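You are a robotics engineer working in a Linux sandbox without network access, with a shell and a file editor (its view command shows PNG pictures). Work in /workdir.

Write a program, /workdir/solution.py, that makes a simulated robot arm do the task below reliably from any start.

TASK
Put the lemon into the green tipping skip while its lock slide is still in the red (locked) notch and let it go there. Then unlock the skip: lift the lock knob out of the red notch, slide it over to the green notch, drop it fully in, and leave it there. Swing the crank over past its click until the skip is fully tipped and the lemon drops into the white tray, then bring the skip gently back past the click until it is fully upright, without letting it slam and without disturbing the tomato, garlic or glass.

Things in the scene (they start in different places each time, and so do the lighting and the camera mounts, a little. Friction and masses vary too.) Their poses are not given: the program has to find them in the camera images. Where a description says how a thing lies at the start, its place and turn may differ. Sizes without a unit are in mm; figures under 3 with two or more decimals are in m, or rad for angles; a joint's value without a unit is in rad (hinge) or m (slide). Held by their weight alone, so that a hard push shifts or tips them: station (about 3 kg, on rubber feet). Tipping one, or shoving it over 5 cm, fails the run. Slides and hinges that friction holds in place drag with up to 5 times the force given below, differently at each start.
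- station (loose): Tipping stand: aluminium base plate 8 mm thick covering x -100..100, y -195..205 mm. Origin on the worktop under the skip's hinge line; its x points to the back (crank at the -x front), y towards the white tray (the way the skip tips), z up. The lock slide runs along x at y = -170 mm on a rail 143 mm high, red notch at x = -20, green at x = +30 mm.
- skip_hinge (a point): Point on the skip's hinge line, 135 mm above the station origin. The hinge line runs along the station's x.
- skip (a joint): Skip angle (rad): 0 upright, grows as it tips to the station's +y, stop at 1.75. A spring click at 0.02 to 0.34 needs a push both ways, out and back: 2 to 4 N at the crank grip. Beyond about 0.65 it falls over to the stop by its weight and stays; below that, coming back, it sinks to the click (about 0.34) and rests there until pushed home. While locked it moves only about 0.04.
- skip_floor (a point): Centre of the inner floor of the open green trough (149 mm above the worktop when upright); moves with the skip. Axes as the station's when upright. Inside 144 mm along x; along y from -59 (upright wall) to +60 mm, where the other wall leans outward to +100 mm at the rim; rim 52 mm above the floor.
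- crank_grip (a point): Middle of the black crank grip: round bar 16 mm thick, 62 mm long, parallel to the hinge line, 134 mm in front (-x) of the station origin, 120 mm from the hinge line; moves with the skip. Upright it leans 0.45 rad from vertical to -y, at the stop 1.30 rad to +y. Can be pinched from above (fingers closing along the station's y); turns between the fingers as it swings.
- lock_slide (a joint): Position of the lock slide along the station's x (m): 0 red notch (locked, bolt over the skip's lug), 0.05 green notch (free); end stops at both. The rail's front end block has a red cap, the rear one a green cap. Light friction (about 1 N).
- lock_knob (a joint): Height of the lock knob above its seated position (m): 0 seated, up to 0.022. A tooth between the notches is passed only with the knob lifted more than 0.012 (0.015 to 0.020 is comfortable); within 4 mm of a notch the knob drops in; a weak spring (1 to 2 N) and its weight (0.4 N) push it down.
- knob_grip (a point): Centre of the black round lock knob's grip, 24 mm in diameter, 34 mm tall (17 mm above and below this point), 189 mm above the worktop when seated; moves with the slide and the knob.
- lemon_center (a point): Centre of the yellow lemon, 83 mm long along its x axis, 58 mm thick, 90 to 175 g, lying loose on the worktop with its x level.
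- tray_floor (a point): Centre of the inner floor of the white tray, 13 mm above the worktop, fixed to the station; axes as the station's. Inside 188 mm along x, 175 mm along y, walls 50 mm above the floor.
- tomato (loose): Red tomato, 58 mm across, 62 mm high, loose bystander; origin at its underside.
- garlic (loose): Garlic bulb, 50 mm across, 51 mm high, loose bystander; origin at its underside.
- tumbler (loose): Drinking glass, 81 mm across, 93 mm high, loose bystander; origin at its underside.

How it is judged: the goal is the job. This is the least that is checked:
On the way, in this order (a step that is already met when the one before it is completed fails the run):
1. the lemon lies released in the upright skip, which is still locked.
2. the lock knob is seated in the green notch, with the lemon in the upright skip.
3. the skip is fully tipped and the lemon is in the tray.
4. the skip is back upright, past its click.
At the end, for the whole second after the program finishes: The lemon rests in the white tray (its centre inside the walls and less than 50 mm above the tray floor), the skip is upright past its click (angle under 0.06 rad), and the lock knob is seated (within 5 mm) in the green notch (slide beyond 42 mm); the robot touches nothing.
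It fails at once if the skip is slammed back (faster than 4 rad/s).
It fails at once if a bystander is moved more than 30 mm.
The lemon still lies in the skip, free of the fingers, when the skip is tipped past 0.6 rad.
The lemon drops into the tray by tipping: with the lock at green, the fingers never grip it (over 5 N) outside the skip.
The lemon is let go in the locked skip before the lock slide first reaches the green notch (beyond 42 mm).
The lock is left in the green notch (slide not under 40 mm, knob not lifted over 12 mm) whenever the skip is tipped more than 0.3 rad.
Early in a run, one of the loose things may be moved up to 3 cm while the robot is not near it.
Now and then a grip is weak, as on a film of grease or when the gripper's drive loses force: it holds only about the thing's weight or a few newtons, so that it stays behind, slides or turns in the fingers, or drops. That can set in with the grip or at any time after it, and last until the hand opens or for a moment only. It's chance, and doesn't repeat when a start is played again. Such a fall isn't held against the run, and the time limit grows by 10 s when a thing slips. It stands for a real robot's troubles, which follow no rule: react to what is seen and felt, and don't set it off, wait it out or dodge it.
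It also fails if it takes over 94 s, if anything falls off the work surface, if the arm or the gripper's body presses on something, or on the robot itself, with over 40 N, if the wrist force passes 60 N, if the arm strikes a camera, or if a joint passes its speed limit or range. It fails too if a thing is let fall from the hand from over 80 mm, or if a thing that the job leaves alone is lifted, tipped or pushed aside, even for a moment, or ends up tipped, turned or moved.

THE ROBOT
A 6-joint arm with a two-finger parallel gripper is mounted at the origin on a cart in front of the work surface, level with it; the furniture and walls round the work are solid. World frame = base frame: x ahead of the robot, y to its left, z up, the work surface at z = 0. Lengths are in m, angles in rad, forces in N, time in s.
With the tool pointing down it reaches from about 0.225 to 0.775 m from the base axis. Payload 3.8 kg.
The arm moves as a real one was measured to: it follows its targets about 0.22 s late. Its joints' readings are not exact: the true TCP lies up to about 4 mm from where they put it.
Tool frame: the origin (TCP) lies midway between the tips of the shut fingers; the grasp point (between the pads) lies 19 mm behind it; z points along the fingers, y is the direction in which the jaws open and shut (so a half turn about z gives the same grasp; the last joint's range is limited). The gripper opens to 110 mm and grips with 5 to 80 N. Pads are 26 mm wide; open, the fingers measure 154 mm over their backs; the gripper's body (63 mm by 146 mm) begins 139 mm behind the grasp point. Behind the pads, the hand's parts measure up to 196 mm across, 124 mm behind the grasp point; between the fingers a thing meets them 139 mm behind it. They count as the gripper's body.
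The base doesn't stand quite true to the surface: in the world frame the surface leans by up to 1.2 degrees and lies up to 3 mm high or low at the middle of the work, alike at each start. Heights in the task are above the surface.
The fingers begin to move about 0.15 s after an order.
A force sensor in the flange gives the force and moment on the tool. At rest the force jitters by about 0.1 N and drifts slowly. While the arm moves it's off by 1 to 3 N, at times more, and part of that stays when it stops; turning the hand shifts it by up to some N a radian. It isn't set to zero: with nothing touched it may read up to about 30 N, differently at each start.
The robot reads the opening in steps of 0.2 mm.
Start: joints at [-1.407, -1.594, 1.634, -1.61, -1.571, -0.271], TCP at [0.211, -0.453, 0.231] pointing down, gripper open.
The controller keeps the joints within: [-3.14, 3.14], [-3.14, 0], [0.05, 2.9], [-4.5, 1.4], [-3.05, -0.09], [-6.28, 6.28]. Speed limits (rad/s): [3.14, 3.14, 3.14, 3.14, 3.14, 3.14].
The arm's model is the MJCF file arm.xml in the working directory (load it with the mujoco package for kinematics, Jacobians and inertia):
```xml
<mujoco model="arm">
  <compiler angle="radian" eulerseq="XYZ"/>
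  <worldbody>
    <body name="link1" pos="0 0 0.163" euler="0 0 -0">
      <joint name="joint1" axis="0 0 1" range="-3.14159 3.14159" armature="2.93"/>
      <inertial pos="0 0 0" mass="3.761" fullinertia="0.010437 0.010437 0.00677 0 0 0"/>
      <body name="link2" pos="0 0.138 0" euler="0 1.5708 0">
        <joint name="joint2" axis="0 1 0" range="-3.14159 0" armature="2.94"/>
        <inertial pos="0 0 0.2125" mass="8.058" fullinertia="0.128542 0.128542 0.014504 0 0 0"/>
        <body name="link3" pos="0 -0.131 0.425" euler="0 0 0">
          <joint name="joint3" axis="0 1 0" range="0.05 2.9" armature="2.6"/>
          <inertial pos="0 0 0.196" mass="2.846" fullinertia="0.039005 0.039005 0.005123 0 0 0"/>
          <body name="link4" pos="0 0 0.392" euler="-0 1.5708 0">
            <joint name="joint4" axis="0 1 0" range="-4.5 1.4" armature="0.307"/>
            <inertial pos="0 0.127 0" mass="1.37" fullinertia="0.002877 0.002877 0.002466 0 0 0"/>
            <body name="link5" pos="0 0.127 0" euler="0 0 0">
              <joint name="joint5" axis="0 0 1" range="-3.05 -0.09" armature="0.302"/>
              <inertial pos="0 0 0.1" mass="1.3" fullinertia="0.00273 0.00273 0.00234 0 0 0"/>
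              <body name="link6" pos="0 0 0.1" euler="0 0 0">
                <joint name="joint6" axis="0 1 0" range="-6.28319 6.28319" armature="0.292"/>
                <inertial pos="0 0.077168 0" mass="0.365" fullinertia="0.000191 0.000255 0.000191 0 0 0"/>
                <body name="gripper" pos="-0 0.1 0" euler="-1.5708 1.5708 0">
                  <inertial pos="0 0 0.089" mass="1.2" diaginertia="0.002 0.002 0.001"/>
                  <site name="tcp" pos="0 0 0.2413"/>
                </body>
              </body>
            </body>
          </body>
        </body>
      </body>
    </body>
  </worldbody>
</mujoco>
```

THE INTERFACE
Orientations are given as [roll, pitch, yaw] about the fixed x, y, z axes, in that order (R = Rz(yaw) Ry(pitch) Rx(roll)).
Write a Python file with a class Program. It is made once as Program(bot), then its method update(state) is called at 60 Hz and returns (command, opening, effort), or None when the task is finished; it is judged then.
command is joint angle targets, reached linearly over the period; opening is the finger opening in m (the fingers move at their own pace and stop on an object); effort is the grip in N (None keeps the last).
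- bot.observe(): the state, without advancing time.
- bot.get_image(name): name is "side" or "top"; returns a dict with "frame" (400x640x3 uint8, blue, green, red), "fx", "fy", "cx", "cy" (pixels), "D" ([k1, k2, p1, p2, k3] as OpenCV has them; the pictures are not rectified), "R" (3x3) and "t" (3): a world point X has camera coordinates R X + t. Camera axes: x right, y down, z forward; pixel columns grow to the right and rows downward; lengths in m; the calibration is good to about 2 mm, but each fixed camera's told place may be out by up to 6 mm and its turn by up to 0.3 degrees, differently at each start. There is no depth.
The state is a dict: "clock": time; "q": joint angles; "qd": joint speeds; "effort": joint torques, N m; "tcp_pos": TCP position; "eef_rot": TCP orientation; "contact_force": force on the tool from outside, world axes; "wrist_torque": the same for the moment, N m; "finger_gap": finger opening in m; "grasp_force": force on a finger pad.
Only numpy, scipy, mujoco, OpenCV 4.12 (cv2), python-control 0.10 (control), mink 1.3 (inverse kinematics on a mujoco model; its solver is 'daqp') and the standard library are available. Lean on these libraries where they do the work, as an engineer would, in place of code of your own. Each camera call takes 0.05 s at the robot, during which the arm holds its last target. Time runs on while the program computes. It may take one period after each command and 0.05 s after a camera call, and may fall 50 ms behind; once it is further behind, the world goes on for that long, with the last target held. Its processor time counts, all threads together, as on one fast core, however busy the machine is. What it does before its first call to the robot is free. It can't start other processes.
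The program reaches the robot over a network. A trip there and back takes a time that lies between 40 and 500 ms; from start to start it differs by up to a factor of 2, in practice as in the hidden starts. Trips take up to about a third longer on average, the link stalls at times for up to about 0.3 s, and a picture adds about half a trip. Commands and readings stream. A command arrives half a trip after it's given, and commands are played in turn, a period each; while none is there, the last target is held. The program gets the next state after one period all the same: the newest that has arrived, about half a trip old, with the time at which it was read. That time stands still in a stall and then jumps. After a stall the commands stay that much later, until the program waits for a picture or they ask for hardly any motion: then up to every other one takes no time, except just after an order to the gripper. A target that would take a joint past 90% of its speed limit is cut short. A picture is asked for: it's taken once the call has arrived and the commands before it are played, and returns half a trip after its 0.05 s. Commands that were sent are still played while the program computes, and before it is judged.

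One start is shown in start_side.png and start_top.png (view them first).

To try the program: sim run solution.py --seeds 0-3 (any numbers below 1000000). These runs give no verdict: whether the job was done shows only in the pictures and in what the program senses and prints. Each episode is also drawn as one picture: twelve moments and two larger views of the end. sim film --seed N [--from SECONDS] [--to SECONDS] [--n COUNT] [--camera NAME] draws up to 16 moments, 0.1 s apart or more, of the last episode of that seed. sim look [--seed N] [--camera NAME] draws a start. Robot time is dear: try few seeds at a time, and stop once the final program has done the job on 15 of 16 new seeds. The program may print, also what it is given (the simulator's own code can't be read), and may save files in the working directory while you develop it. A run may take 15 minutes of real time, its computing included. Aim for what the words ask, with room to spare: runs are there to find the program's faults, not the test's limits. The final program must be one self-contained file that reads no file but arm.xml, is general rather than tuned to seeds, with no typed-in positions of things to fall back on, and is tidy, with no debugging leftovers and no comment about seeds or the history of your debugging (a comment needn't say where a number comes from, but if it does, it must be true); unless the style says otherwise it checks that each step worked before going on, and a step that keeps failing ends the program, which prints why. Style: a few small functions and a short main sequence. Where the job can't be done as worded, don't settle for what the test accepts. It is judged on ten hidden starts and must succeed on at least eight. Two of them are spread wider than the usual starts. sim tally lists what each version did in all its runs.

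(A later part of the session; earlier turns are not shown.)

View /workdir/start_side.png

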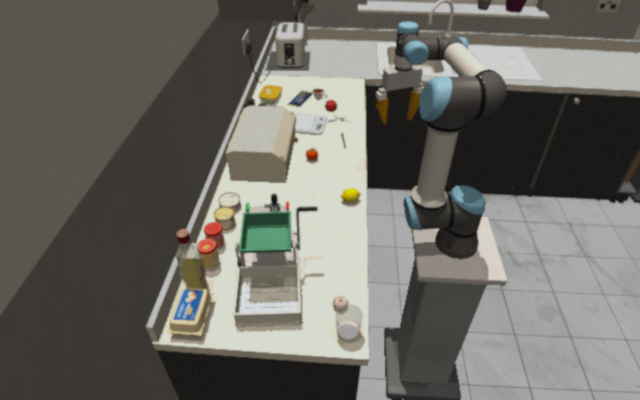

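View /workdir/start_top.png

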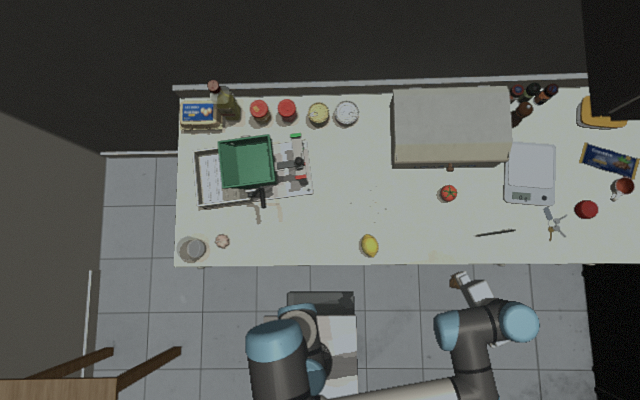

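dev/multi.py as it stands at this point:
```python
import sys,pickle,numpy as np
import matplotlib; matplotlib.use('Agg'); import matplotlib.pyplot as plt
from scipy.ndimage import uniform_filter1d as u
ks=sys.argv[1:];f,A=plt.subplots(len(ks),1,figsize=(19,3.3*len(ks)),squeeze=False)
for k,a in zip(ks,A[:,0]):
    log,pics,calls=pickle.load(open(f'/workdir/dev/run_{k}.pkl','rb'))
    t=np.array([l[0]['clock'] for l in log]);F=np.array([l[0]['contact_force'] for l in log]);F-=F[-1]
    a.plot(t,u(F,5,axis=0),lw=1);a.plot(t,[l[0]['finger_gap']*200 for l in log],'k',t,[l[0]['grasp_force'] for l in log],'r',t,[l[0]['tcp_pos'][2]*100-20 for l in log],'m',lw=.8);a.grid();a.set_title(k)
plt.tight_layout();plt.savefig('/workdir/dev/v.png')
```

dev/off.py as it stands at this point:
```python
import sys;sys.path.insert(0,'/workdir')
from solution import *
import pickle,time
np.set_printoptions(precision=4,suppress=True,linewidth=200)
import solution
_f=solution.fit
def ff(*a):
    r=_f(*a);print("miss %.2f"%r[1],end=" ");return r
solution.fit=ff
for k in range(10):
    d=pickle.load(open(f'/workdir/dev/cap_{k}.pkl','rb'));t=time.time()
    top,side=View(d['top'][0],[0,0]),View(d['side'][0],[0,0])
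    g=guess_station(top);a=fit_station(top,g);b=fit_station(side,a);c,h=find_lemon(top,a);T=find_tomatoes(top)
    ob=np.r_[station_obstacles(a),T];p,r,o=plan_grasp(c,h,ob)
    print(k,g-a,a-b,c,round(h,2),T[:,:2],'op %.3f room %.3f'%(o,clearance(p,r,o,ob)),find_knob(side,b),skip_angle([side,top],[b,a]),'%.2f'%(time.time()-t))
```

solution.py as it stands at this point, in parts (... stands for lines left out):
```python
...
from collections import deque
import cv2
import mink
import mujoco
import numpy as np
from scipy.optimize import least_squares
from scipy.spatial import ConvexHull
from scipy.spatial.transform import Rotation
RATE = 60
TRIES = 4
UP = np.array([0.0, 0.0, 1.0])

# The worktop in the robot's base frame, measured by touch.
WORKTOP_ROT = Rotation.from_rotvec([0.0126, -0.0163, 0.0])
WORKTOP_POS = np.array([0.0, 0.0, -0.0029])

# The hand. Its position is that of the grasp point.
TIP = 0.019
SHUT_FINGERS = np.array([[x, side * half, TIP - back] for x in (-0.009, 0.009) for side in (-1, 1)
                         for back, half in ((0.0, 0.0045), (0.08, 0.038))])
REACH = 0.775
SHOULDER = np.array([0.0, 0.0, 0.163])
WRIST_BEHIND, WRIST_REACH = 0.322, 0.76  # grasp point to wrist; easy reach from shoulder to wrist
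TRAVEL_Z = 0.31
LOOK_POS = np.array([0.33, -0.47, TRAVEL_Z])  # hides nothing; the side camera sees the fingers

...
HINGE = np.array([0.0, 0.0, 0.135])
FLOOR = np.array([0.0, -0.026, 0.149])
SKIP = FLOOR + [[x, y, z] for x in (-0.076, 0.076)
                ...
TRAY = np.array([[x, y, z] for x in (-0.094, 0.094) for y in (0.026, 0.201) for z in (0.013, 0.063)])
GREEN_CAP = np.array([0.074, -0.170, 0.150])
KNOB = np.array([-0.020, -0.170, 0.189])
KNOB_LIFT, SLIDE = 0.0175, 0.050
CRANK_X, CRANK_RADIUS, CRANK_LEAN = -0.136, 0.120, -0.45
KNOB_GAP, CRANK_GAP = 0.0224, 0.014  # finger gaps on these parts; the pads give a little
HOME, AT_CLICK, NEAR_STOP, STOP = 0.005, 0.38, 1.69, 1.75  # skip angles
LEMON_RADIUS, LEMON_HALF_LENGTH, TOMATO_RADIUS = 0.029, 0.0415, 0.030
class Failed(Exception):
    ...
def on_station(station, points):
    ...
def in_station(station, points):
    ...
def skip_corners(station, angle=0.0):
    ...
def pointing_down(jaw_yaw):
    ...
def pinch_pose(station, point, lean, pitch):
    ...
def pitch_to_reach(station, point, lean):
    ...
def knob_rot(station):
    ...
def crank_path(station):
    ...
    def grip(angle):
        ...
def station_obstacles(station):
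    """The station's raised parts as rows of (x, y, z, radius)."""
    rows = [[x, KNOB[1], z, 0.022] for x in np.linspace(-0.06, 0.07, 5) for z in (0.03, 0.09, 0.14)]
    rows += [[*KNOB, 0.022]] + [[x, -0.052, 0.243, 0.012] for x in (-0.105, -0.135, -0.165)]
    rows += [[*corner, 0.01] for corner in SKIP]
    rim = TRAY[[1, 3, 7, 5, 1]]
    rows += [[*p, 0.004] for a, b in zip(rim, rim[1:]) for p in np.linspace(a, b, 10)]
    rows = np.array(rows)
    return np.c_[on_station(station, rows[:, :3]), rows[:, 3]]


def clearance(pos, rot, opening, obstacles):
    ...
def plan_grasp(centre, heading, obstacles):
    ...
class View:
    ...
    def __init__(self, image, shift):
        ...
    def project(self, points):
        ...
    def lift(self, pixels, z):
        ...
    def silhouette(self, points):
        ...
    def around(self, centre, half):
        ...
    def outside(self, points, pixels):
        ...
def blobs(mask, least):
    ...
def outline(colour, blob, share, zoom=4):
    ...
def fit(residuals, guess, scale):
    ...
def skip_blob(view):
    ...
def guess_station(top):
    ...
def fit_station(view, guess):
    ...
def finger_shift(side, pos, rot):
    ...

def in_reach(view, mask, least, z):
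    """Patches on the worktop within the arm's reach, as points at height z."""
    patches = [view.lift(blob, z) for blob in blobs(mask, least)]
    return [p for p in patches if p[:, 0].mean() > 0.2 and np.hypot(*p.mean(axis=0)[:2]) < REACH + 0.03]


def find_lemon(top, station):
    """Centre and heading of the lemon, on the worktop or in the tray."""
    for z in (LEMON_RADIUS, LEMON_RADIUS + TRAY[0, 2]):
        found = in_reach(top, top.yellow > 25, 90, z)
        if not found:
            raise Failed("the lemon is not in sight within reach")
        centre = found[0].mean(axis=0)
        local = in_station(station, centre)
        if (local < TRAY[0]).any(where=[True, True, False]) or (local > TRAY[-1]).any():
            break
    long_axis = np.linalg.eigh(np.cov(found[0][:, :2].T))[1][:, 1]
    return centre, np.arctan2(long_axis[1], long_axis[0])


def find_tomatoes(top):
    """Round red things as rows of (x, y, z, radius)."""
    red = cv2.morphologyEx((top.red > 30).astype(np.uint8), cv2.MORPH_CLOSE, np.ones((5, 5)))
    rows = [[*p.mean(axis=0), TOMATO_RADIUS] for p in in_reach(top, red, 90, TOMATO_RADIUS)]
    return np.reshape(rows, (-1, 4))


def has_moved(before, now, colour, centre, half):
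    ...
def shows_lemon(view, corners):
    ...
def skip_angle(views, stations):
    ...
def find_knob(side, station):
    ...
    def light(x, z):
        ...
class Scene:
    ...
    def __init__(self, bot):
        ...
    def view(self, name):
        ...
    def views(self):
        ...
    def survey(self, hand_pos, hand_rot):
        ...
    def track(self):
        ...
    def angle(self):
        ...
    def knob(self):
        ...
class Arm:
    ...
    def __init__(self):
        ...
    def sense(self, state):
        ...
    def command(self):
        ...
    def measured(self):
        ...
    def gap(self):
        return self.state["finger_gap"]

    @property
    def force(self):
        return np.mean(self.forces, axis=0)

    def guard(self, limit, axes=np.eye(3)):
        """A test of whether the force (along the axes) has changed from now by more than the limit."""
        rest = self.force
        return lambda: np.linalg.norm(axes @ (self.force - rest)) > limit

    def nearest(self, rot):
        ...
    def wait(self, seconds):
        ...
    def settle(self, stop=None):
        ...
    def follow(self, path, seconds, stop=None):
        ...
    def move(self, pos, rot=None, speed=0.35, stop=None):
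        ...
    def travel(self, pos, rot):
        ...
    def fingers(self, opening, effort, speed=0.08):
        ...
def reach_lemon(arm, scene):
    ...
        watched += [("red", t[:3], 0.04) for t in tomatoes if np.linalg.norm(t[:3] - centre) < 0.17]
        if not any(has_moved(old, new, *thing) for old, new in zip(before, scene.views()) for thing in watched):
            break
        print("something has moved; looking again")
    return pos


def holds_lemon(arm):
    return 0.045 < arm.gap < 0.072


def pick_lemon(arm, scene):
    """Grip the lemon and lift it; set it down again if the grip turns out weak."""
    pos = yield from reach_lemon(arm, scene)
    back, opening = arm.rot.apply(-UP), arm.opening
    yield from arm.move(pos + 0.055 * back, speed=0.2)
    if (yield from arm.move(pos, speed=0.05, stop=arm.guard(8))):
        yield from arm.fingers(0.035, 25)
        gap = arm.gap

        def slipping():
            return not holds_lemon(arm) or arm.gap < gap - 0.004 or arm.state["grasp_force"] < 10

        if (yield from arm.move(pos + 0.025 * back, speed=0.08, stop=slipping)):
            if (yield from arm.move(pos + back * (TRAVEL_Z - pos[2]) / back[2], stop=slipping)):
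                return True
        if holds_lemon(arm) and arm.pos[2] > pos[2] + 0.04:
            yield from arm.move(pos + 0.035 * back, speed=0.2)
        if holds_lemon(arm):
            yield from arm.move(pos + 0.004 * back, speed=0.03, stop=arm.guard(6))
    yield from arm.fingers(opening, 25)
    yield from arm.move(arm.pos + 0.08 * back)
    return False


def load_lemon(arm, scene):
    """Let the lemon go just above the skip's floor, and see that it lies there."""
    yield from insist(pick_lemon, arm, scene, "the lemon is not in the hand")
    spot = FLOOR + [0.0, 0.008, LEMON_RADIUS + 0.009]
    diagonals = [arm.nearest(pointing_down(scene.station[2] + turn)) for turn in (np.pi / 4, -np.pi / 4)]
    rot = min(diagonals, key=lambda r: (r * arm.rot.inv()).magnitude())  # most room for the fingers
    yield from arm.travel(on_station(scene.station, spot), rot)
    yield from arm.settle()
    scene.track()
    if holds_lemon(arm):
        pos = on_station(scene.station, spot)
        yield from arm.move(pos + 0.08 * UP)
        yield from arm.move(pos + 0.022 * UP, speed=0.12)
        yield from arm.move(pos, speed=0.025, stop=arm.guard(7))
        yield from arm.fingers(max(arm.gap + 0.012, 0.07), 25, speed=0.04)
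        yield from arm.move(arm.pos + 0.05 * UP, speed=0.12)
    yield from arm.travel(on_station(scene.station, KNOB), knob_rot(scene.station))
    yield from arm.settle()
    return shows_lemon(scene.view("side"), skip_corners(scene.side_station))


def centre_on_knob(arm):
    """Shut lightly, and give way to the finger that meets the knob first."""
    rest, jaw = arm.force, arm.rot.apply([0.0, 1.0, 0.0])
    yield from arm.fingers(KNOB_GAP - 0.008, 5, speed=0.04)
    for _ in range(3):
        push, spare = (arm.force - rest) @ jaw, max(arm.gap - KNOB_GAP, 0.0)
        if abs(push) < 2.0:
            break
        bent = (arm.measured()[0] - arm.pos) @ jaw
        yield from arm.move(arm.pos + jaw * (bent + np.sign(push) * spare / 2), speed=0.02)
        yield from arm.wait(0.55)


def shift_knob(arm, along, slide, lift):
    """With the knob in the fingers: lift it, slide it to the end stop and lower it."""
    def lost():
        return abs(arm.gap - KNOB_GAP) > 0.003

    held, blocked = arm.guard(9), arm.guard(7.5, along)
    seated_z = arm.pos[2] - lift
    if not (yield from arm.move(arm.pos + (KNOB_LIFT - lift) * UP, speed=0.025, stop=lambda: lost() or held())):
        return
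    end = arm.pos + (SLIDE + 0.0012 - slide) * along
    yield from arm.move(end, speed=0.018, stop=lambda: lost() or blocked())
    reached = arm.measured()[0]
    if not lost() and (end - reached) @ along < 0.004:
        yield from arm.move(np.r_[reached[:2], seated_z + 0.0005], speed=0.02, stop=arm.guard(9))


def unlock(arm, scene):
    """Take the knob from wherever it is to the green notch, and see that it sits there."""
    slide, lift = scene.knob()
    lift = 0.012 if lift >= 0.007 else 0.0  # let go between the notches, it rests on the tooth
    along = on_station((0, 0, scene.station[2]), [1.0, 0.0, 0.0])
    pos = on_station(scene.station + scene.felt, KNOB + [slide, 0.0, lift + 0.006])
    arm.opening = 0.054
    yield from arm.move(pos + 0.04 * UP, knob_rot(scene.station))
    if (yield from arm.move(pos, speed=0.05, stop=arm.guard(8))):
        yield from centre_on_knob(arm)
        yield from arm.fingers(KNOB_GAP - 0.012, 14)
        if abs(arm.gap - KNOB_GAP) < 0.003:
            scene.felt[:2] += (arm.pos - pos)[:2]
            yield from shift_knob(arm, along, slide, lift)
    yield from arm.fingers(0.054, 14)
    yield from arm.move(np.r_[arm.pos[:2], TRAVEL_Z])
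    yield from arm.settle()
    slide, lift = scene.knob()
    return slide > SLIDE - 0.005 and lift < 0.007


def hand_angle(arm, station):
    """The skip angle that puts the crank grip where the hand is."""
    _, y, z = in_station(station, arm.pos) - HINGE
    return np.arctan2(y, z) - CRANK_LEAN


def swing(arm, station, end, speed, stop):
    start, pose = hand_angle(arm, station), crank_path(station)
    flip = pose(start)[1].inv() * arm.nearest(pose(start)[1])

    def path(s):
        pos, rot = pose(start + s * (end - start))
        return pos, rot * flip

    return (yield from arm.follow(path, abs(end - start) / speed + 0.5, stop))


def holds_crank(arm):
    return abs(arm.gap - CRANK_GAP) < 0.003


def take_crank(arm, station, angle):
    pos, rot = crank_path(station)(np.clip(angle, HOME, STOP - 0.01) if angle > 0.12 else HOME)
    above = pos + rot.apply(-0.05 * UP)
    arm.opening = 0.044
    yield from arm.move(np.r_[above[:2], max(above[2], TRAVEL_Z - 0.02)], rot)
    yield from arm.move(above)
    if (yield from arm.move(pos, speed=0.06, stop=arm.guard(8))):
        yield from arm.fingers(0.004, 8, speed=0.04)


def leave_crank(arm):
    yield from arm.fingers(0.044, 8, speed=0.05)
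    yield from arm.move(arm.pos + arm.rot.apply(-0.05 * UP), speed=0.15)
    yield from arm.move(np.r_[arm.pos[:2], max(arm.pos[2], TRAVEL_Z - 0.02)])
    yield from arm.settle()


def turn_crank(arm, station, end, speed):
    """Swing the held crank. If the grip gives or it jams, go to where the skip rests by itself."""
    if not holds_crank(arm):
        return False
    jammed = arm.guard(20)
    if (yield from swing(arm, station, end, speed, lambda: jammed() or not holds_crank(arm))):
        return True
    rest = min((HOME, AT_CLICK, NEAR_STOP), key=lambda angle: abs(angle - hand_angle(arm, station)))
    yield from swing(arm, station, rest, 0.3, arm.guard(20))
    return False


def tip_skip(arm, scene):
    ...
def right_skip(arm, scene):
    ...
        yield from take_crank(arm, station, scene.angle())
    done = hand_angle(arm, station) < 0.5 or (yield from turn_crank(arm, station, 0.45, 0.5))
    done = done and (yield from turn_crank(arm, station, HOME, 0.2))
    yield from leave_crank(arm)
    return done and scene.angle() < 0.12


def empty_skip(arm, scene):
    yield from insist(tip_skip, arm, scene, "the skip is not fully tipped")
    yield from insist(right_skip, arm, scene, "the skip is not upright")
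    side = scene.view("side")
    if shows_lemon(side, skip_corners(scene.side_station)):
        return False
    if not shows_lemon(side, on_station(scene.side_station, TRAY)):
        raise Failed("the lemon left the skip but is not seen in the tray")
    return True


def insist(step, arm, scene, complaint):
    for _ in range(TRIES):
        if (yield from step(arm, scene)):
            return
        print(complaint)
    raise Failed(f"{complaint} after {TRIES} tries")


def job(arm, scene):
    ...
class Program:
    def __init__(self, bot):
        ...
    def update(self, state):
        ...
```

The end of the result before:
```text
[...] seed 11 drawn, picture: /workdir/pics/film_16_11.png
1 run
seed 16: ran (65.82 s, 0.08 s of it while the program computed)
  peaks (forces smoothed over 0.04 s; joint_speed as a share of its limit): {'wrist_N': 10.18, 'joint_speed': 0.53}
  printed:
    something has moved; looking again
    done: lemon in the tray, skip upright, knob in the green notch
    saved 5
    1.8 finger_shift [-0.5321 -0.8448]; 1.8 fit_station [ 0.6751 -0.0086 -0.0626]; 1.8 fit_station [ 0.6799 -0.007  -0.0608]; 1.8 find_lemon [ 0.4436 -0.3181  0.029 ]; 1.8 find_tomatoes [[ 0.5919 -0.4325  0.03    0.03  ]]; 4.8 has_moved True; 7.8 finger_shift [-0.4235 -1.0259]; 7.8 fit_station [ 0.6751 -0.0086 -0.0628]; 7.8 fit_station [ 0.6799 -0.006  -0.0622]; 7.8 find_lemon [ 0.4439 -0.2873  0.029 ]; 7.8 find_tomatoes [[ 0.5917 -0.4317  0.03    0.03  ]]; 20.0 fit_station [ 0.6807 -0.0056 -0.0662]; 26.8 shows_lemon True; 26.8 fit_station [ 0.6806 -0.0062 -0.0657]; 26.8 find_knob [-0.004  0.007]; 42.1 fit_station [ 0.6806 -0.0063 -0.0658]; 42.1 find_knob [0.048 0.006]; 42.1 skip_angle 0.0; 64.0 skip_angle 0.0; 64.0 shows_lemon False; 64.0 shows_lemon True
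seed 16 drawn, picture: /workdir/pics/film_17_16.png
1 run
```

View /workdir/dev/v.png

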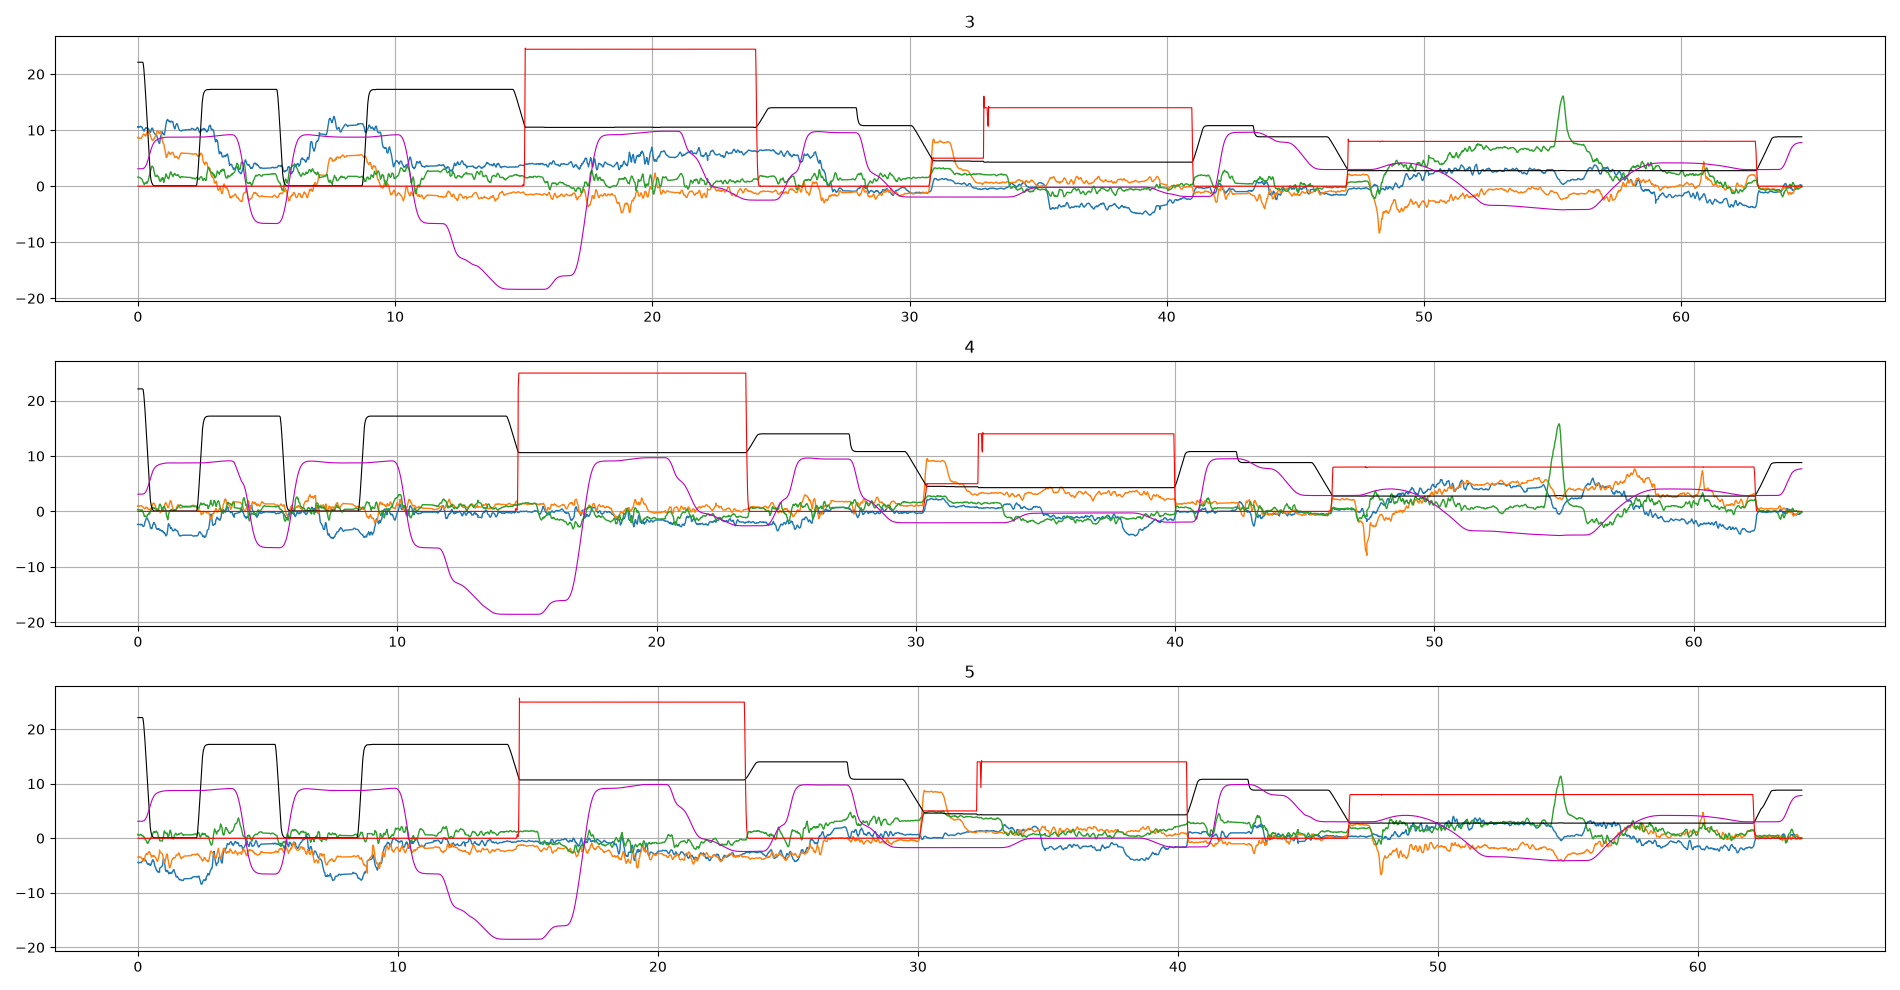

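```bash
cd /workdir; cat > dev/inj_tail.py <<'E'
Base=Program
class Program(Base):
    def update(s,st):
        r=Base.update(s,st)
        if r is None: return r
        q,o,e=r; a=s.P.arm; t=st['clock']; T=s.__dict__.setdefault('T',{})
        if e==14 and o<.02: s.__dict__.setdefault('k0',a.pos.copy())
        if e==8 and o<.01: s.__dict__.setdefault('c0',a.pos.copy())
        if e==8 and o<.01 and np.linalg.norm(a.pos-s.c0)>.15: s.far=True
        C={'A':(e==25 and o<.04 and .05<a.pos[2]<.1,.075,.5),
           'B':(e==14 and o<.02 and a.pos[2]-s.k0[2]>.002,.028,.9),
           'C':(e==14 and o<.02 and np.linalg.norm((a.pos-s.k0)[:2])>.022,.030,3),
           'D':(e==8 and o<.01 and hasattr(s,'far') and np.linalg.norm(a.pos-s.c0)<.05,.026,3),
           'E':(e==8 and o<.01 and np.linalg.norm(a.pos-s.c0)>.002,.026,2)}
        for k in MODE:
            c,op,d=C[k]
            if c and k not in T: T[k]=t; print('inject',k,t)
            if k in T and t<T[k]+d: o=max(o,op)
        return q,o,e
E
for m in AB CD; do (cat dev/wrap.py; echo "MODE='$m'"; cat dev/inj_tail.py) > dev/inj_$m.py; done; sim run dev/inj_AB.py --seeds 3; sim run dev/inj_CD.py --seeds 4; python dev/multi.py 6 7
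```

View /workdir/dev/v.png

```text
seed 3: ran (78.75 s, 0.07 s of it while the program computed)
  peaks (forces smoothed over 0.04 s; joint_speed as a share of its limit): {'wrist_N': 50.82, 'joint_speed': 0.46}
  printed:
    inject A 9.1583
    the lemon is not in the hand
    inject B 39.0083
    the knob is not seated in the green notch
    done: lemon in the tray, skip upright, knob in the green notch
    saved 6
    1.8 finger_shift [ 1.31   -2.0118]; 1.8 fit_station [0.6296 0.1269 0.0399]; 1.8 fit_station [0.6325 0.1335 0.0364]; 1.8 find_lemon [ 0.5233 -0.2881  0.029 ]; 1.8 find_tomatoes [[ 0.5976 -0.4633  0.03    0.03  ]]; 15.2 finger_shift [ 1.2983 -1.8334]; 15.2 fit_station [0.6297 0.1269 0.0399]; 15.2 fit_station [0.6327 0.1325 0.0377]; 15.2 find_lemon [ 0.5193 -0.2987  0.029 ]; 15.2 find_tomatoes [[ 0.5977 -0.464   0.03    0.03  ]]; 27.2 fit_station [0.6328 0.1327 0.0458]; 34.0 shows_lemon True; 34.0 fit_station [0.6325 0.1321 0.0422]; 34.0 find_knob [-0.    0.01]; 41.7 fit_station [0.6326 0.1322 0.0403]; 41.7 find_knob [-0.     0.009]; 41.7 fit_station [0.6326 0.1321 0.0402]; 41.7 find_knob [-0.     0.009]; 55.1 fit_station [0.6327 0.1312 0.0389]; 55.1 find_knob [0.05 0.01]; 55.1 skip_angle 0.0; 76.9 skip_angle 0.0; 76.9 shows_lemon False; 76.9 shows_lemon True
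seed 3 drawn, picture: /workdir/pics/film_18_3.png
1 run
seed 4: ran (73.48 s, 0.09 s of it while the program computed)
  peaks (forces smoothed over 0.04 s; joint_speed as a share of its limit): {'wrist_N': 9.21, 'joint_speed': 0.46}
  printed:
    inject C 29.0333
    the knob is not seated in the green notch
    inject D 59.8833
    the skip is not upright
    done: lemon in the tray, skip upright, knob in the green notch
    saved 7
    1.7 finger_shift [-0.3522  0.7497]; 1.7 fit_station [ 0.6207  0.1271 -0.1844]; 1.7 fit_station [ 0.6259  0.1264 -0.177 ]; 1.7 find_lemon [ 0.4596 -0.3139  0.029 ]; 1.7 find_tomatoes [[ 0.5506 -0.4543  0.03    0.03  ]]; 13.4 fit_station [ 0.6269  0.1275 -0.1756]; 20.1 shows_lemon True; 20.1 fit_station [ 0.6258  0.1258 -0.1729]; 20.1 find_knob [-0.004  0.012]; 31.5 fit_station [ 0.6264  0.1247 -0.1709]; 31.5 find_knob [0.018 0.022]; 31.5 fit_station [ 0.626   0.1249 -0.1706]; 31.5 find_knob [0.018 0.022]; 43.2 fit_station [ 0.626   0.125  -0.1777]; 43.2 find_knob [0.045 0.011]; 43.2 skip_angle 0.0; 63.4 skip_angle 0.35; 71.7 skip_angle 0.0; 71.7 shows_lemon False; 71.7 shows_lemon True
seed 4 drawn, picture: /workdir/pics/film_19_4.png
1 run
```

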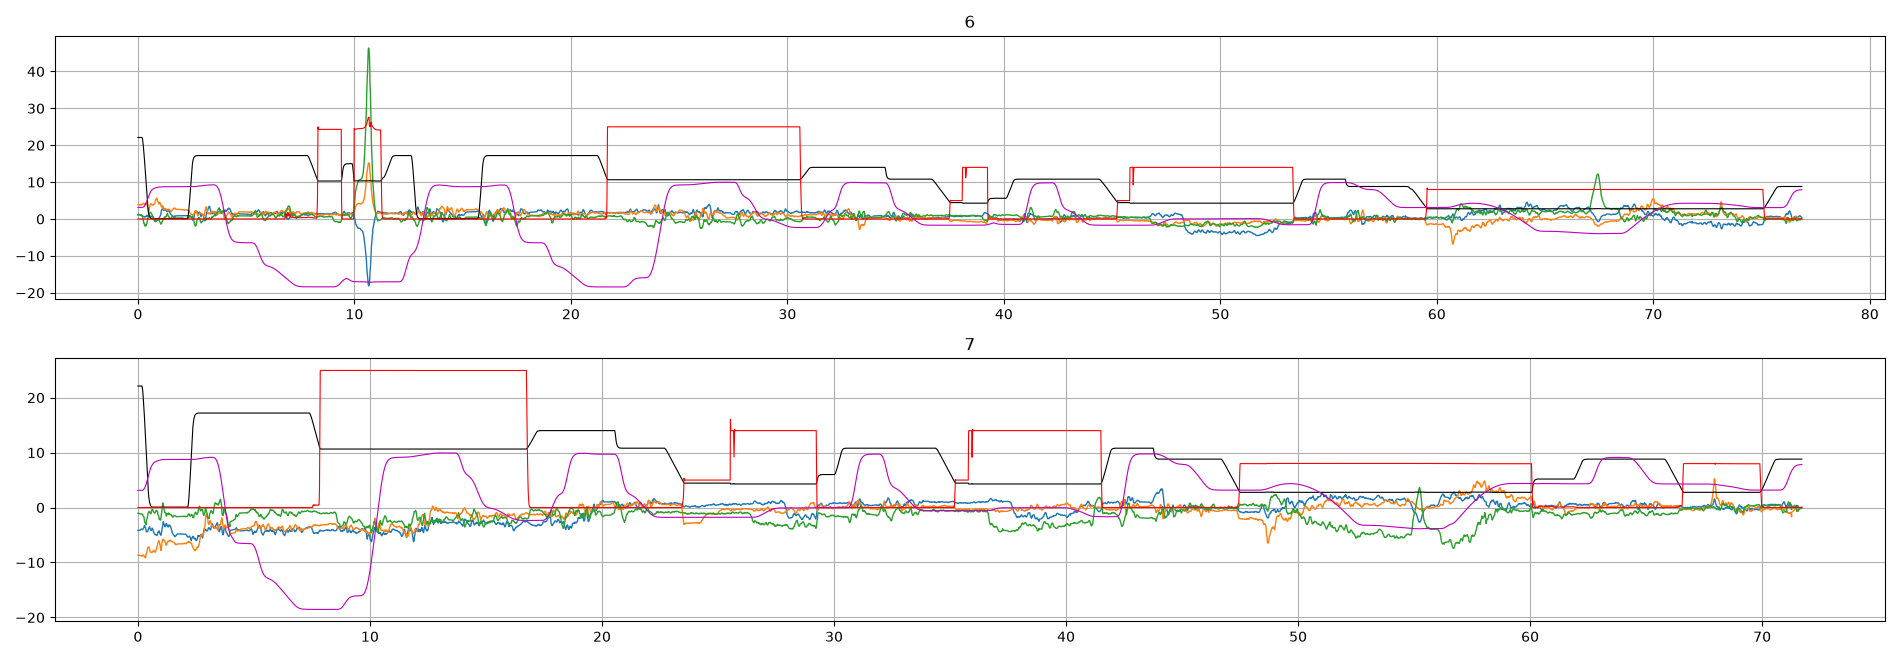

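```bash
cd /workdir; python - <<'E'
s=open('solution.py').read()
def between(a,b,new):
    global s
    i=s.index(a); j=s.index(b,i) if b else len(s); s=s[:i]+new+s[j:]
def rep(a,b):
    global s
    assert a in s,a; s=s.replace(a,b)
between('def pick_lemon','def load_lemon','''def lift_lemon(arm, back):
    """Lift the gripped lemon to travelling height; if it slips, bring it back down."""
    pos, gap = arm.pos, arm.gap

    def slipping():
        return not holds_lemon(arm) or arm.gap < gap - 0.004 or arm.state["grasp_force"] < FIRM / 2

    if (yield from arm.move(pos + 0.025 * back, speed=0.08, stop=slipping)):
        if (yield from arm.move(pos + back * (TRAVEL_Z - pos[2]) / back[2], stop=slipping)):
            return True
    if holds_lemon(arm) and arm.pos[2] > pos[2] + 0.03:
        yield from arm.move(pos + 0.022 * back, speed=0.2)  # it may hang low in the fingers
        yield from arm.settle()
    return False


def pick_lemon(arm, scene):
    pos = yield from reach_lemon(arm, scene)
    back, opening = arm.rot.apply(-UP), arm.opening
    yield from arm.move(pos + 0.055 * back, speed=0.2)
    if (yield from arm.move(pos, speed=0.05, stop=arm.guard(8))):
        yield from arm.fingers(0.040, FIRM)
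        if (yield from lift_lemon(arm, back)):
            return True
    yield from arm.fingers(opening, FIRM)
    yield from arm.move(arm.pos + max(pos[2] + 0.09 - arm.pos[2], 0.0) * back)
    return False


''')
rep('''        yield from arm.move(pos, speed=0.025, stop=arm.guard(7))
        yield from arm.fingers(max(arm.gap + 0.012, 0.07), 25,''','''        arm.effort = LIGHT  # should it touch down early, it slides up in the fingers
        yield from arm.move(pos, speed=0.022, stop=arm.guard(7))
        yield from arm.fingers(max(arm.gap + 0.012, 0.07), LIGHT,''')
rep("TIP = 0.019\n","TIP = 0.019\nTOUCH, LIGHT, MEDIUM, FIRM = 5, 8, 14, 25  # grips, N\n")
rep("KNOB_GAP - 0.008, 5,","KNOB_GAP - 0.008, TOUCH,");rep("KNOB_GAP - 0.012, 14)","KNOB_GAP - 0.012, MEDIUM)");rep("(0.054, 14)","(0.054, MEDIUM)")
rep("(0.004, 8,","(0.004, LIGHT,");rep("(0.044, 8,","(0.044, LIGHT,");rep("0.0, 10.0\n","0.0, LIGHT\n")
between('    rows += [[*corner, 0.01]','    rows = np.array(rows)','''    rows += [[*FLOOR, 0.06]]
    for rim in (SKIP[[2, 3, 7, 6, 2]], TRAY[[1, 3, 7, 5, 1]]):
        rows += [[*p, 0.004] for a, b in zip(rim, rim[1:]) for p in np.linspace(a, b, 10)]
''')
between('def find_lemon','def find_tomatoes','''def find_lemon(top, station):
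    """Centre and heading of the lemon, on the worktop or, after a fall, in the tray."""
    z = LEMON_RADIUS + (TRAY[0, 2] if shows_lemon(top, on_station(station, TRAY[::2])) else 0.0)
    found = in_reach(top, top.yellow > 25, 90, z)
    if not found:
        raise Failed("the lemon is not in sight within reach")
    long_axis = np.linalg.eigh(np.cov(found[0][:, :2].T))[1][:, 1]
    return found[0].mean(axis=0), np.arctan2(long_axis[1], long_axis[0])


''')
open('solution.py','w').write(s)
E
python dev/off.py | sed 's/.*op/op/'
sed -i "s/if e==8 and o<.01: s/if e==8 and 0<o<.01: s/; s/e==8 and o<.01/e==8 and 0<o<.01/g; s/e==25 and o<.04 and .05<a.pos\[2\]<.1,.075,.5/e==25 and o<.041 and .05<a.pos[2]<.1,.075,.5/" dev/inj_tail.py
cat >> dev/inj_tail.py <<'E'
if 'E' in MODE:
    _sk=ns['shift_knob']; _n=[0]
    def sk(arm,along,slide,lift):
        _n[0]+=1; ns['KNOB_LIFT']=.006 if _n[0]==1 else .0175
        yield from _sk(arm,along,slide,lift)
    ns['shift_knob']=sk
E
(cat dev/wrap.py; echo "MODE='AE'"; cat dev/inj_tail.py) > dev/inj_AE.py; sim run dev/inj_AE.py --seeds 5; python dev/multi.py 8
```

View /workdir/dev/v.png

```text
op 0.086 room 0.089 [-0.002  0.009] 0.0 0.06
op 0.086 room 0.039 [-0.001  0.009] 0.0 0.05
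op 0.086 room 0.044 [-0.003  0.009] 0.0 0.05
op 0.086 room 0.026 [-0.002  0.01 ] 0.0 0.04
op 0.086 room 0.053 [-0.002  0.012] 0.0 0.04
op 0.086 room 0.118 [-0.002  0.013] 0.0 0.05
op 0.086 room 0.069 [0.001 0.013] 0.0 0.04
op 0.086 room 0.020 [-0.002  0.01 ] 0.0 0.04
op 0.086 room 0.131 [-0.001  0.011] 0.0 0.04
op 0.086 room 0.107 [-0.004  0.007] 0.0 0.04
seed 5: ran (91.45 s, 0.15 s of it while the program computed)
  peaks (forces smoothed over 0.04 s; joint_speed as a share of its limit): {'wrist_N': 12.01, 'joint_speed': 0.46}
  printed:
    something has moved; looking again
    inject A 14.85
    the lemon is not in the hand
    the knob is not seated in the green notch
    inject E 65.5083
    the skip is not fully tipped
    done: lemon in the tray, skip upright, knob in the green notch
    saved 8
    1.7 finger_shift [0.2129 0.0087]; 1.7 fit_station [ 0.664   0.0126 -0.095 ]; 1.7 fit_station [ 0.6661  0.0136 -0.0919]; 1.7 shows_lemon False; 1.7 find_lemon [ 0.4679 -0.2224  0.029 ]; 1.7 find_tomatoes [[ 0.5544 -0.4715  0.03    0.03  ]]; 4.7 has_moved True; 7.6 finger_shift [0.2671 0.067 ]; 7.6 fit_station [ 0.664   0.0126 -0.0949]; 7.6 fit_station [ 0.6663  0.0133 -0.088 ]; 7.6 shows_lemon False; 7.6 find_lemon [ 0.4876 -0.2377  0.029 ]; 7.6 find_tomatoes [[ 0.5547 -0.4717  0.03    0.03  ]]; 19.9 finger_shift [0.2693 0.0608]; 19.9 fit_station [ 0.664   0.0127 -0.0938]; 19.9 fit_station [ 0.6662  0.0132 -0.089 ]; 19.9 shows_lemon False; 19.9 find_lemon [ 0.4857 -0.2315  0.029 ]; 19.9 find_tomatoes [[ 0.5545 -0.4717  0.03    0.03  ]]; 31.3 fit_station [ 0.666   0.0138 -0.0778]; 38.5 shows_lemon True; 38.5 fit_station [ 0.6661  0.0139 -0.0867]; 38.5 find_knob [-0.001  0.007]; 47.2 fit_station [ 0.6675  0.0136 -0.0796]; 47.2 find_knob [0.003 0.007]; 47.2 fit_station [ 0.6675  0.0136 -0.0806]; 47.2 find_knob [0.003 0.007]; 60.5 fit_station [ 0.6677  0.0136 -0.081 ]; 60.5 find_knob [0.051 0.008]; 60.5 skip_angle 0.0; 69.0 skip_angle 0.0; 69.0 skip_angle 0.0; 89.6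 skip_angle 0.0; 89.6 shows_lemon False; 89.6 shows_lemon True
seed 5 drawn, picture: /workdir/pics/film_20_5.png
1 run
```

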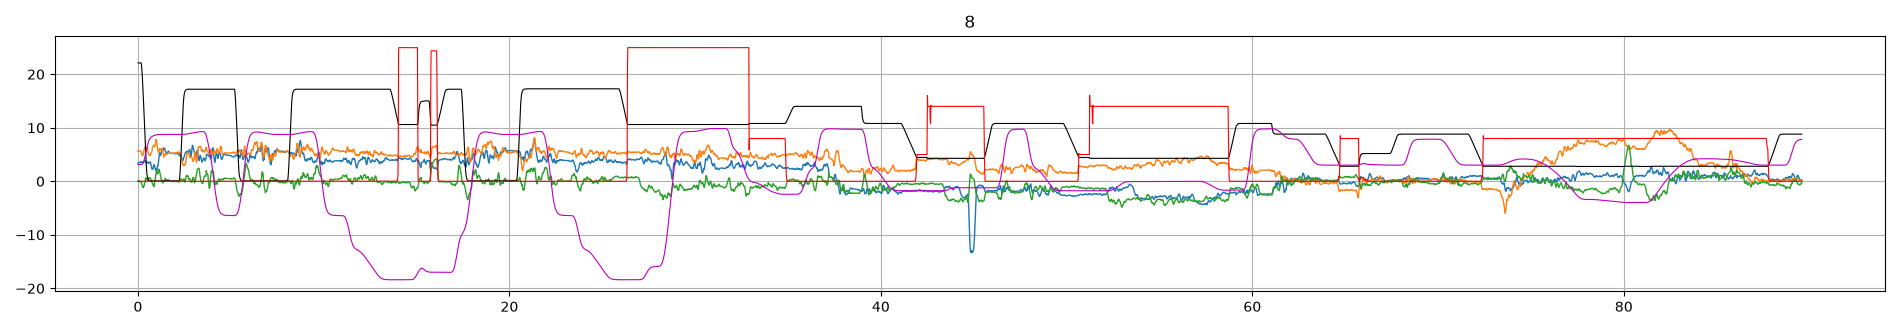

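```bash
cd /workdir; python - <<'E'
s=open('solution.py').read()
def rep(a,b):
    global s
    assert a in s,a; s=s.replace(a,b)
rep('''    def guard(self, limit''','''    def holds(self, gap, tolerance=0.003):
        """Whether the fingers are shut on something this wide, with most of the grip asked for."""
        return abs(self.gap - gap) < tolerance and self.state["grasp_force"] > 0.6 * self.effort

    def guard(self, limit''')
rep('not holds_lemon(arm) or arm.gap < gap - 0.004 or arm.state["grasp_force"] < FIRM / 2','not (holds_lemon(arm) and arm.holds(gap, 0.004))')
rep("return abs(arm.gap - KNOB_GAP) > 0.003","return not arm.holds(KNOB_GAP)")
rep("if abs(arm.gap - KNOB_GAP) < 0.003:","if arm.holds(KNOB_GAP):")
rep('''def holds_crank(arm):
    return abs(arm.gap - CRANK_GAP) < 0.003


''','')
s=s.replace("holds_crank(arm)","arm.holds(CRANK_GAP)")
rep("held, blocked = arm.guard(9), arm.guard(7.5, along)","stuck, blocked = arm.guard(9), arm.guard(7.5, along)");rep("lost() or held()","lost() or stuck()")
rep("def pick_lemon(arm, scene):\n",'def pick_lemon(arm, scene):\n    """Take the lemon up; on failure, end clear above it with the fingers open."""\n')
rep("def swing(arm, station, end, speed, stop):\n",'def swing(arm, station, end, speed, stop):\n    """Move the hand along the crank\'s arc to the given skip angle."""\n')
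rep("def take_crank(arm, station, angle):\n",'def take_crank(arm, station, angle):\n    """Pinch the crank grip of a skip seen at this angle."""\n')
rep("def empty_skip(arm, scene):\n",'def empty_skip(arm, scene):\n    """Tip the skip and right it again, and see that the lemon has gone into the tray."""\n')
rep("def insist(step, arm, scene, complaint):\n",'def insist(step, arm, scene, complaint):\n    """Repeat a step until it reports success."""\n')
rep("def holds_lemon(arm):\n",'def holds_lemon(arm):\n    """Whether the gap is that of a lemon, however weak the grip."""\n')
open('solution.py','w').write(s)
E
awk 'length>120' solution.py; wc -l solution.py; sed -n '/^# ---.* steps/,$p' solution.py; sim run solution.py --seeds 100-103
```

```text
742 solution.py
# ---------------------------------------------------------------- steps

def reach_lemon(arm, scene):
    """Find the lemon and hover over it, looking again if it or a neighbour has moved meanwhile."""
    for _ in range(3):
        arm.opening = 0.0
        yield from arm.travel(LOOK_POS, pointing_down(0.0))
        yield from arm.settle()
        before = scene.survey(*arm.measured())
        centre, heading = find_lemon(before[1], scene.station)
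        tomatoes = find_tomatoes(before[1])
        pos, rot, arm.opening = plan_grasp(centre, heading, np.r_[station_obstacles(scene.station), tomatoes])
        back = rot.apply(-UP)
        yield from arm.travel(pos + back * (TRAVEL_Z - pos[2]) / back[2], rot)
        yield from arm.move(pos + 0.12 * back)
        yield from arm.settle()
        watched = [("yellow", centre, 0.05), ("green", on_station(scene.station, FLOOR), 0.12)]
        watched += [("red", t[:3], 0.04) for t in tomatoes if np.linalg.norm(t[:3] - centre) < 0.17]
        if not any(has_moved(old, new, *thing) for old, new in zip(before, scene.views()) for thing in watched):
            break
        print("something has moved; looking again")
    return pos


def holds_lemon(arm):
    """Whether the gap is that of a lemon, however weak the grip."""
    return 0.045 < arm.gap < 0.072


def lift_lemon(arm, back):
    """Lift the gripped lemon to travelling height; if it slips, bring it back down."""
    pos, gap = arm.pos, arm.gap

    def slipping():
        return not (holds_lemon(arm) and arm.holds(gap, 0.004))

    if (yield from arm.move(pos + 0.025 * back, speed=0.08, stop=slipping)):
        if (yield from arm.move(pos + back * (TRAVEL_Z - pos[2]) / back[2], stop=slipping)):
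            return True
    if holds_lemon(arm) and arm.pos[2] > pos[2] + 0.03:
        yield from arm.move(pos + 0.022 * back, speed=0.2)  # it may hang low in the fingers
        yield from arm.settle()
    return False


def pick_lemon(arm, scene):
    """Take the lemon up; on failure, end clear above it with the fingers open."""
    pos = yield from reach_lemon(arm, scene)
    back, opening = arm.rot.apply(-UP), arm.opening
    yield from arm.move(pos + 0.055 * back, speed=0.2)
    if (yield from arm.move(pos, speed=0.05, stop=arm.guard(8))):
        yield from arm.fingers(0.040, FIRM)
        if (yield from lift_lemon(arm, back)):
            return True
    yield from arm.fingers(opening, FIRM)
    yield from arm.move(arm.pos + max(pos[2] + 0.09 - arm.pos[2], 0.0) * back)
    return False


def load_lemon(arm, scene):
    """Let the lemon go just above the skip's floor, and see that it lies there."""
    yield from insist(pick_lemon, arm, scene, "the lemon is not in the hand")
    spot = FLOOR + [0.0, 0.008, LEMON_RADIUS + 0.009]
    diagonals = [arm.nearest(pointing_down(scene.station[2] + turn)) for turn in (np.pi / 4, -np.pi / 4)]
    rot = min(diagonals, key=lambda r: (r * arm.rot.inv()).magnitude())  # most room for the fingers
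    yield from arm.travel(on_station(scene.station, spot), rot)
    yield from arm.settle()
    scene.track()
    if holds_lemon(arm):
        pos = on_station(scene.station, spot)
        yield from arm.move(pos + 0.08 * UP)
        yield from arm.move(pos + 0.022 * UP, speed=0.12)
        arm.effort = LIGHT  # should it touch down early, it slides up in the fingers
        yield from arm.move(pos, speed=0.022, stop=arm.guard(7))
        yield from arm.fingers(max(arm.gap + 0.012, 0.07), LIGHT, speed=0.04)
        yield from arm.move(arm.pos + 0.05 * UP, speed=0.12)
    yield from arm.travel(on_station(scene.station, KNOB), knob_rot(scene.station))
    yield from arm.settle()
    return shows_lemon(scene.view("side"), skip_corners(scene.side_station))


def centre_on_knob(arm):
    """Shut lightly, and give way to the finger that meets the knob first."""
    rest, jaw = arm.force, arm.rot.apply([0.0, 1.0, 0.0])
    yield from arm.fingers(KNOB_GAP - 0.008, TOUCH, speed=0.04)
    for _ in range(3):
        push, spare = (arm.force - rest) @ jaw, max(arm.gap - KNOB_GAP, 0.0)
        if abs(push) < 2.0:
            break
        bent = (arm.measured()[0] - arm.pos) @ jaw
        yield from arm.move(arm.pos + jaw * (bent + np.sign(push) * spare / 2), speed=0.02)
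        yield from arm.wait(0.55)


def shift_knob(arm, along, slide, lift):
    """With the knob in the fingers: lift it, slide it to the end stop and lower it."""
    def lost():
        return not arm.holds(KNOB_GAP)

    stuck, blocked = arm.guard(9), arm.guard(7.5, along)
    seated_z = arm.pos[2] - lift
    if not (yield from arm.move(arm.pos + (KNOB_LIFT - lift) * UP, speed=0.025, stop=lambda: lost() or stuck())):
        return
    end = arm.pos + (SLIDE + 0.0012 - slide) * along
    yield from arm.move(end, speed=0.018, stop=lambda: lost() or blocked())
    reached = arm.measured()[0]
    if not lost() and (end - reached) @ along < 0.004:
        yield from arm.move(np.r_[reached[:2], seated_z + 0.0005], speed=0.02, stop=arm.guard(9))


def unlock(arm, scene):
    """Take the knob from wherever it is to the green notch, and see that it sits there."""
    slide, lift = scene.knob()
    lift = 0.012 if lift >= 0.007 else 0.0  # let go between the notches, it rests on the tooth
    along = on_station((0, 0, scene.station[2]), [1.0, 0.0, 0.0])
    pos = on_station(scene.station + scene.felt, KNOB + [slide, 0.0, lift + 0.006])
    arm.opening = 0.054
    yield from arm.move(pos + 0.04 * UP, knob_rot(scene.station))
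    if (yield from arm.move(pos, speed=0.05, stop=arm.guard(8))):
        yield from centre_on_knob(arm)
        yield from arm.fingers(KNOB_GAP - 0.012, MEDIUM)
        if arm.holds(KNOB_GAP):
            scene.felt[:2] += (arm.pos - pos)[:2]
            yield from shift_knob(arm, along, slide, lift)
    yield from arm.fingers(0.054, MEDIUM)
    yield from arm.move(np.r_[arm.pos[:2], TRAVEL_Z])
    yield from arm.settle()
    slide, lift = scene.knob()
    return slide > SLIDE - 0.005 and lift < 0.007


def hand_angle(arm, station):
    """The skip angle that puts the crank grip where the hand is."""
    _, y, z = in_station(station, arm.pos) - HINGE
    return np.arctan2(y, z) - CRANK_LEAN


def swing(arm, station, end, speed, stop):
    """Move the hand along the crank's arc to the given skip angle."""
    start, pose = hand_angle(arm, station), crank_path(station)
    flip = pose(start)[1].inv() * arm.nearest(pose(start)[1])

    def path(s):
        pos, rot = pose(start + s * (end - start))
        return pos, rot * flip

    return (yield from arm.follow(path, abs(end - start) / speed + 0.5, stop))


def take_crank(arm, station, angle):
    """Pinch the crank grip of a skip seen at this angle."""
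    pos, rot = crank_path(station)(np.clip(angle, HOME, STOP - 0.01) if angle > 0.12 else HOME)
    above = pos + rot.apply(-0.05 * UP)
    arm.opening = 0.044
    yield from arm.move(np.r_[above[:2], max(above[2], TRAVEL_Z - 0.02)], rot)
    yield from arm.move(above)
    if (yield from arm.move(pos, speed=0.06, stop=arm.guard(8))):
        yield from arm.fingers(0.004, LIGHT, speed=0.04)


def leave_crank(arm):
    yield from arm.fingers(0.044, LIGHT, speed=0.05)
    yield from arm.move(arm.pos + arm.rot.apply(-0.05 * UP), speed=0.15)
    yield from arm.move(np.r_[arm.pos[:2], max(arm.pos[2], TRAVEL_Z - 0.02)])
    yield from arm.settle()


def turn_crank(arm, station, end, speed):
    """Swing the held crank. If the grip gives or it jams, go to where the skip rests by itself."""
    if not arm.holds(CRANK_GAP):
        return False
    jammed = arm.guard(20)
    if (yield from swing(arm, station, end, speed, lambda: jammed() or not arm.holds(CRANK_GAP))):
        return True
    rest = min((HOME, AT_CLICK, NEAR_STOP), key=lambda angle: abs(angle - hand_angle(arm, station)))
    yield from swing(arm, station, rest, 0.3, arm.guard(20))
    return False


def tip_skip(arm, scene):
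    """Swing the skip over, and creep the last bit until its stop is felt."""
    station = scene.station + scene.felt
    yield from take_crank(arm, station, scene.angle())
    if (yield from turn_crank(arm, station, NEAR_STOP, 0.42)):
        pose = crank_path(station)
        onward = pose(STOP)[0] - pose(NEAR_STOP)[0]
        stopped = arm.guard(3.5, onward / np.linalg.norm(onward))
        if not (yield from swing(arm, station, STOP + 0.06, 0.035, stopped)):
            yield from arm.wait(0.4)
            return True
    yield from leave_crank(arm)
    return scene.angle() > STOP - 0.12  # let go this far over, it has fallen on to the stop


def right_skip(arm, scene):
    """Bring the skip back, slowly through the click, and see that it is upright."""
    station = scene.station + scene.felt
    if not arm.holds(CRANK_GAP):
        if arm.opening < CRANK_GAP:
            yield from leave_crank(arm)
        yield from take_crank(arm, station, scene.angle())
    done = hand_angle(arm, station) < 0.5 or (yield from turn_crank(arm, station, 0.45, 0.5))
    done = done and (yield from turn_crank(arm, station, HOME, 0.2))
    yield from leave_crank(arm)
    return done and scene.angle() < 0.12


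def empty_skip(arm, scene):
    """Tip the skip and right it again, and see that the lemon has gone into the tray."""
    yield from insist(tip_skip, arm, scene, "the skip is not fully tipped")
    yield from insist(right_skip, arm, scene, "the skip is not upright")
    side = scene.view("side")
    if shows_lemon(side, skip_corners(scene.side_station)):
        return False
    if not shows_lemon(side, on_station(scene.side_station, TRAY)):
        raise Failed("the lemon left the skip but is not seen in the tray")
    return True


def insist(step, arm, scene, complaint):
    """Repeat a step until it reports success."""
    for _ in range(TRIES):
        if (yield from step(arm, scene)):
            return
        print(complaint)
    raise Failed(f"{complaint} after {TRIES} tries")


def job(arm, scene):
    yield from insist(load_lemon, arm, scene, "the lemon is not in the skip")
    yield from insist(unlock, arm, scene, "the knob is not seated in the green notch")
    yield from insist(empty_skip, arm, scene, "the lemon is still in the skip")
    print("done: lemon in the tray, skip upright, knob in the green notch")


class Program:
    def __init__(self, bot):
        self.arm = Arm()
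        self.steps = job(self.arm, Scene(bot))

    def update(self, state):
        self.arm.sense(state)
        try:
            next(self.steps)
            return self.arm.command()
        except StopIteration:
            return None
        except Failed as reason:
            print(f"giving up: {reason}")
            return None
seed 100: ran (64.96 s)
  peaks (forces smoothed over 0.04 s; joint_speed as a share of its limit): {'wrist_N': 10.41, 'joint_speed': 0.58}
  printed:
    something has moved; looking again
    done: lemon in the tray, skip upright, knob in the green notch
seed 101: ran (66.25 s)
  peaks (forces smoothed over 0.04 s; joint_speed as a share of its limit): {'wrist_N': 8.81, 'joint_speed': 0.6}
  printed:
    something has moved; looking again
    done: lemon in the tray, skip upright, knob in the green notch
seed 102: ran (64.43 s)
  peaks (forces smoothed over 0.04 s; joint_speed as a share of its limit): {'wrist_N': 9.08, 'joint_speed': 0.46}
  printed:
    something has moved; looking again
    done: lemon in the tray, skip upright, knob in the green notch
seed 103: ran (63.53 s)
  peaks (forces smoothed over 0.04 s; joint_speed as a share of its limit): {'wrist_N': 10.25, 'joint_speed': 0.54}
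  printed:
    something has moved; looking again
    done: lemon in the tray, skip upright, knob in the green notch
seed 100 drawn, picture: /workdir/pics/film_24_100.png
seed 101 drawn, picture: /workdir/pics/film_24_101.png
seed 102 drawn, picture: /workdir/pics/film_24_102.png
seed 103 drawn, picture: /workdir/pics/film_24_103.png
4 run
```

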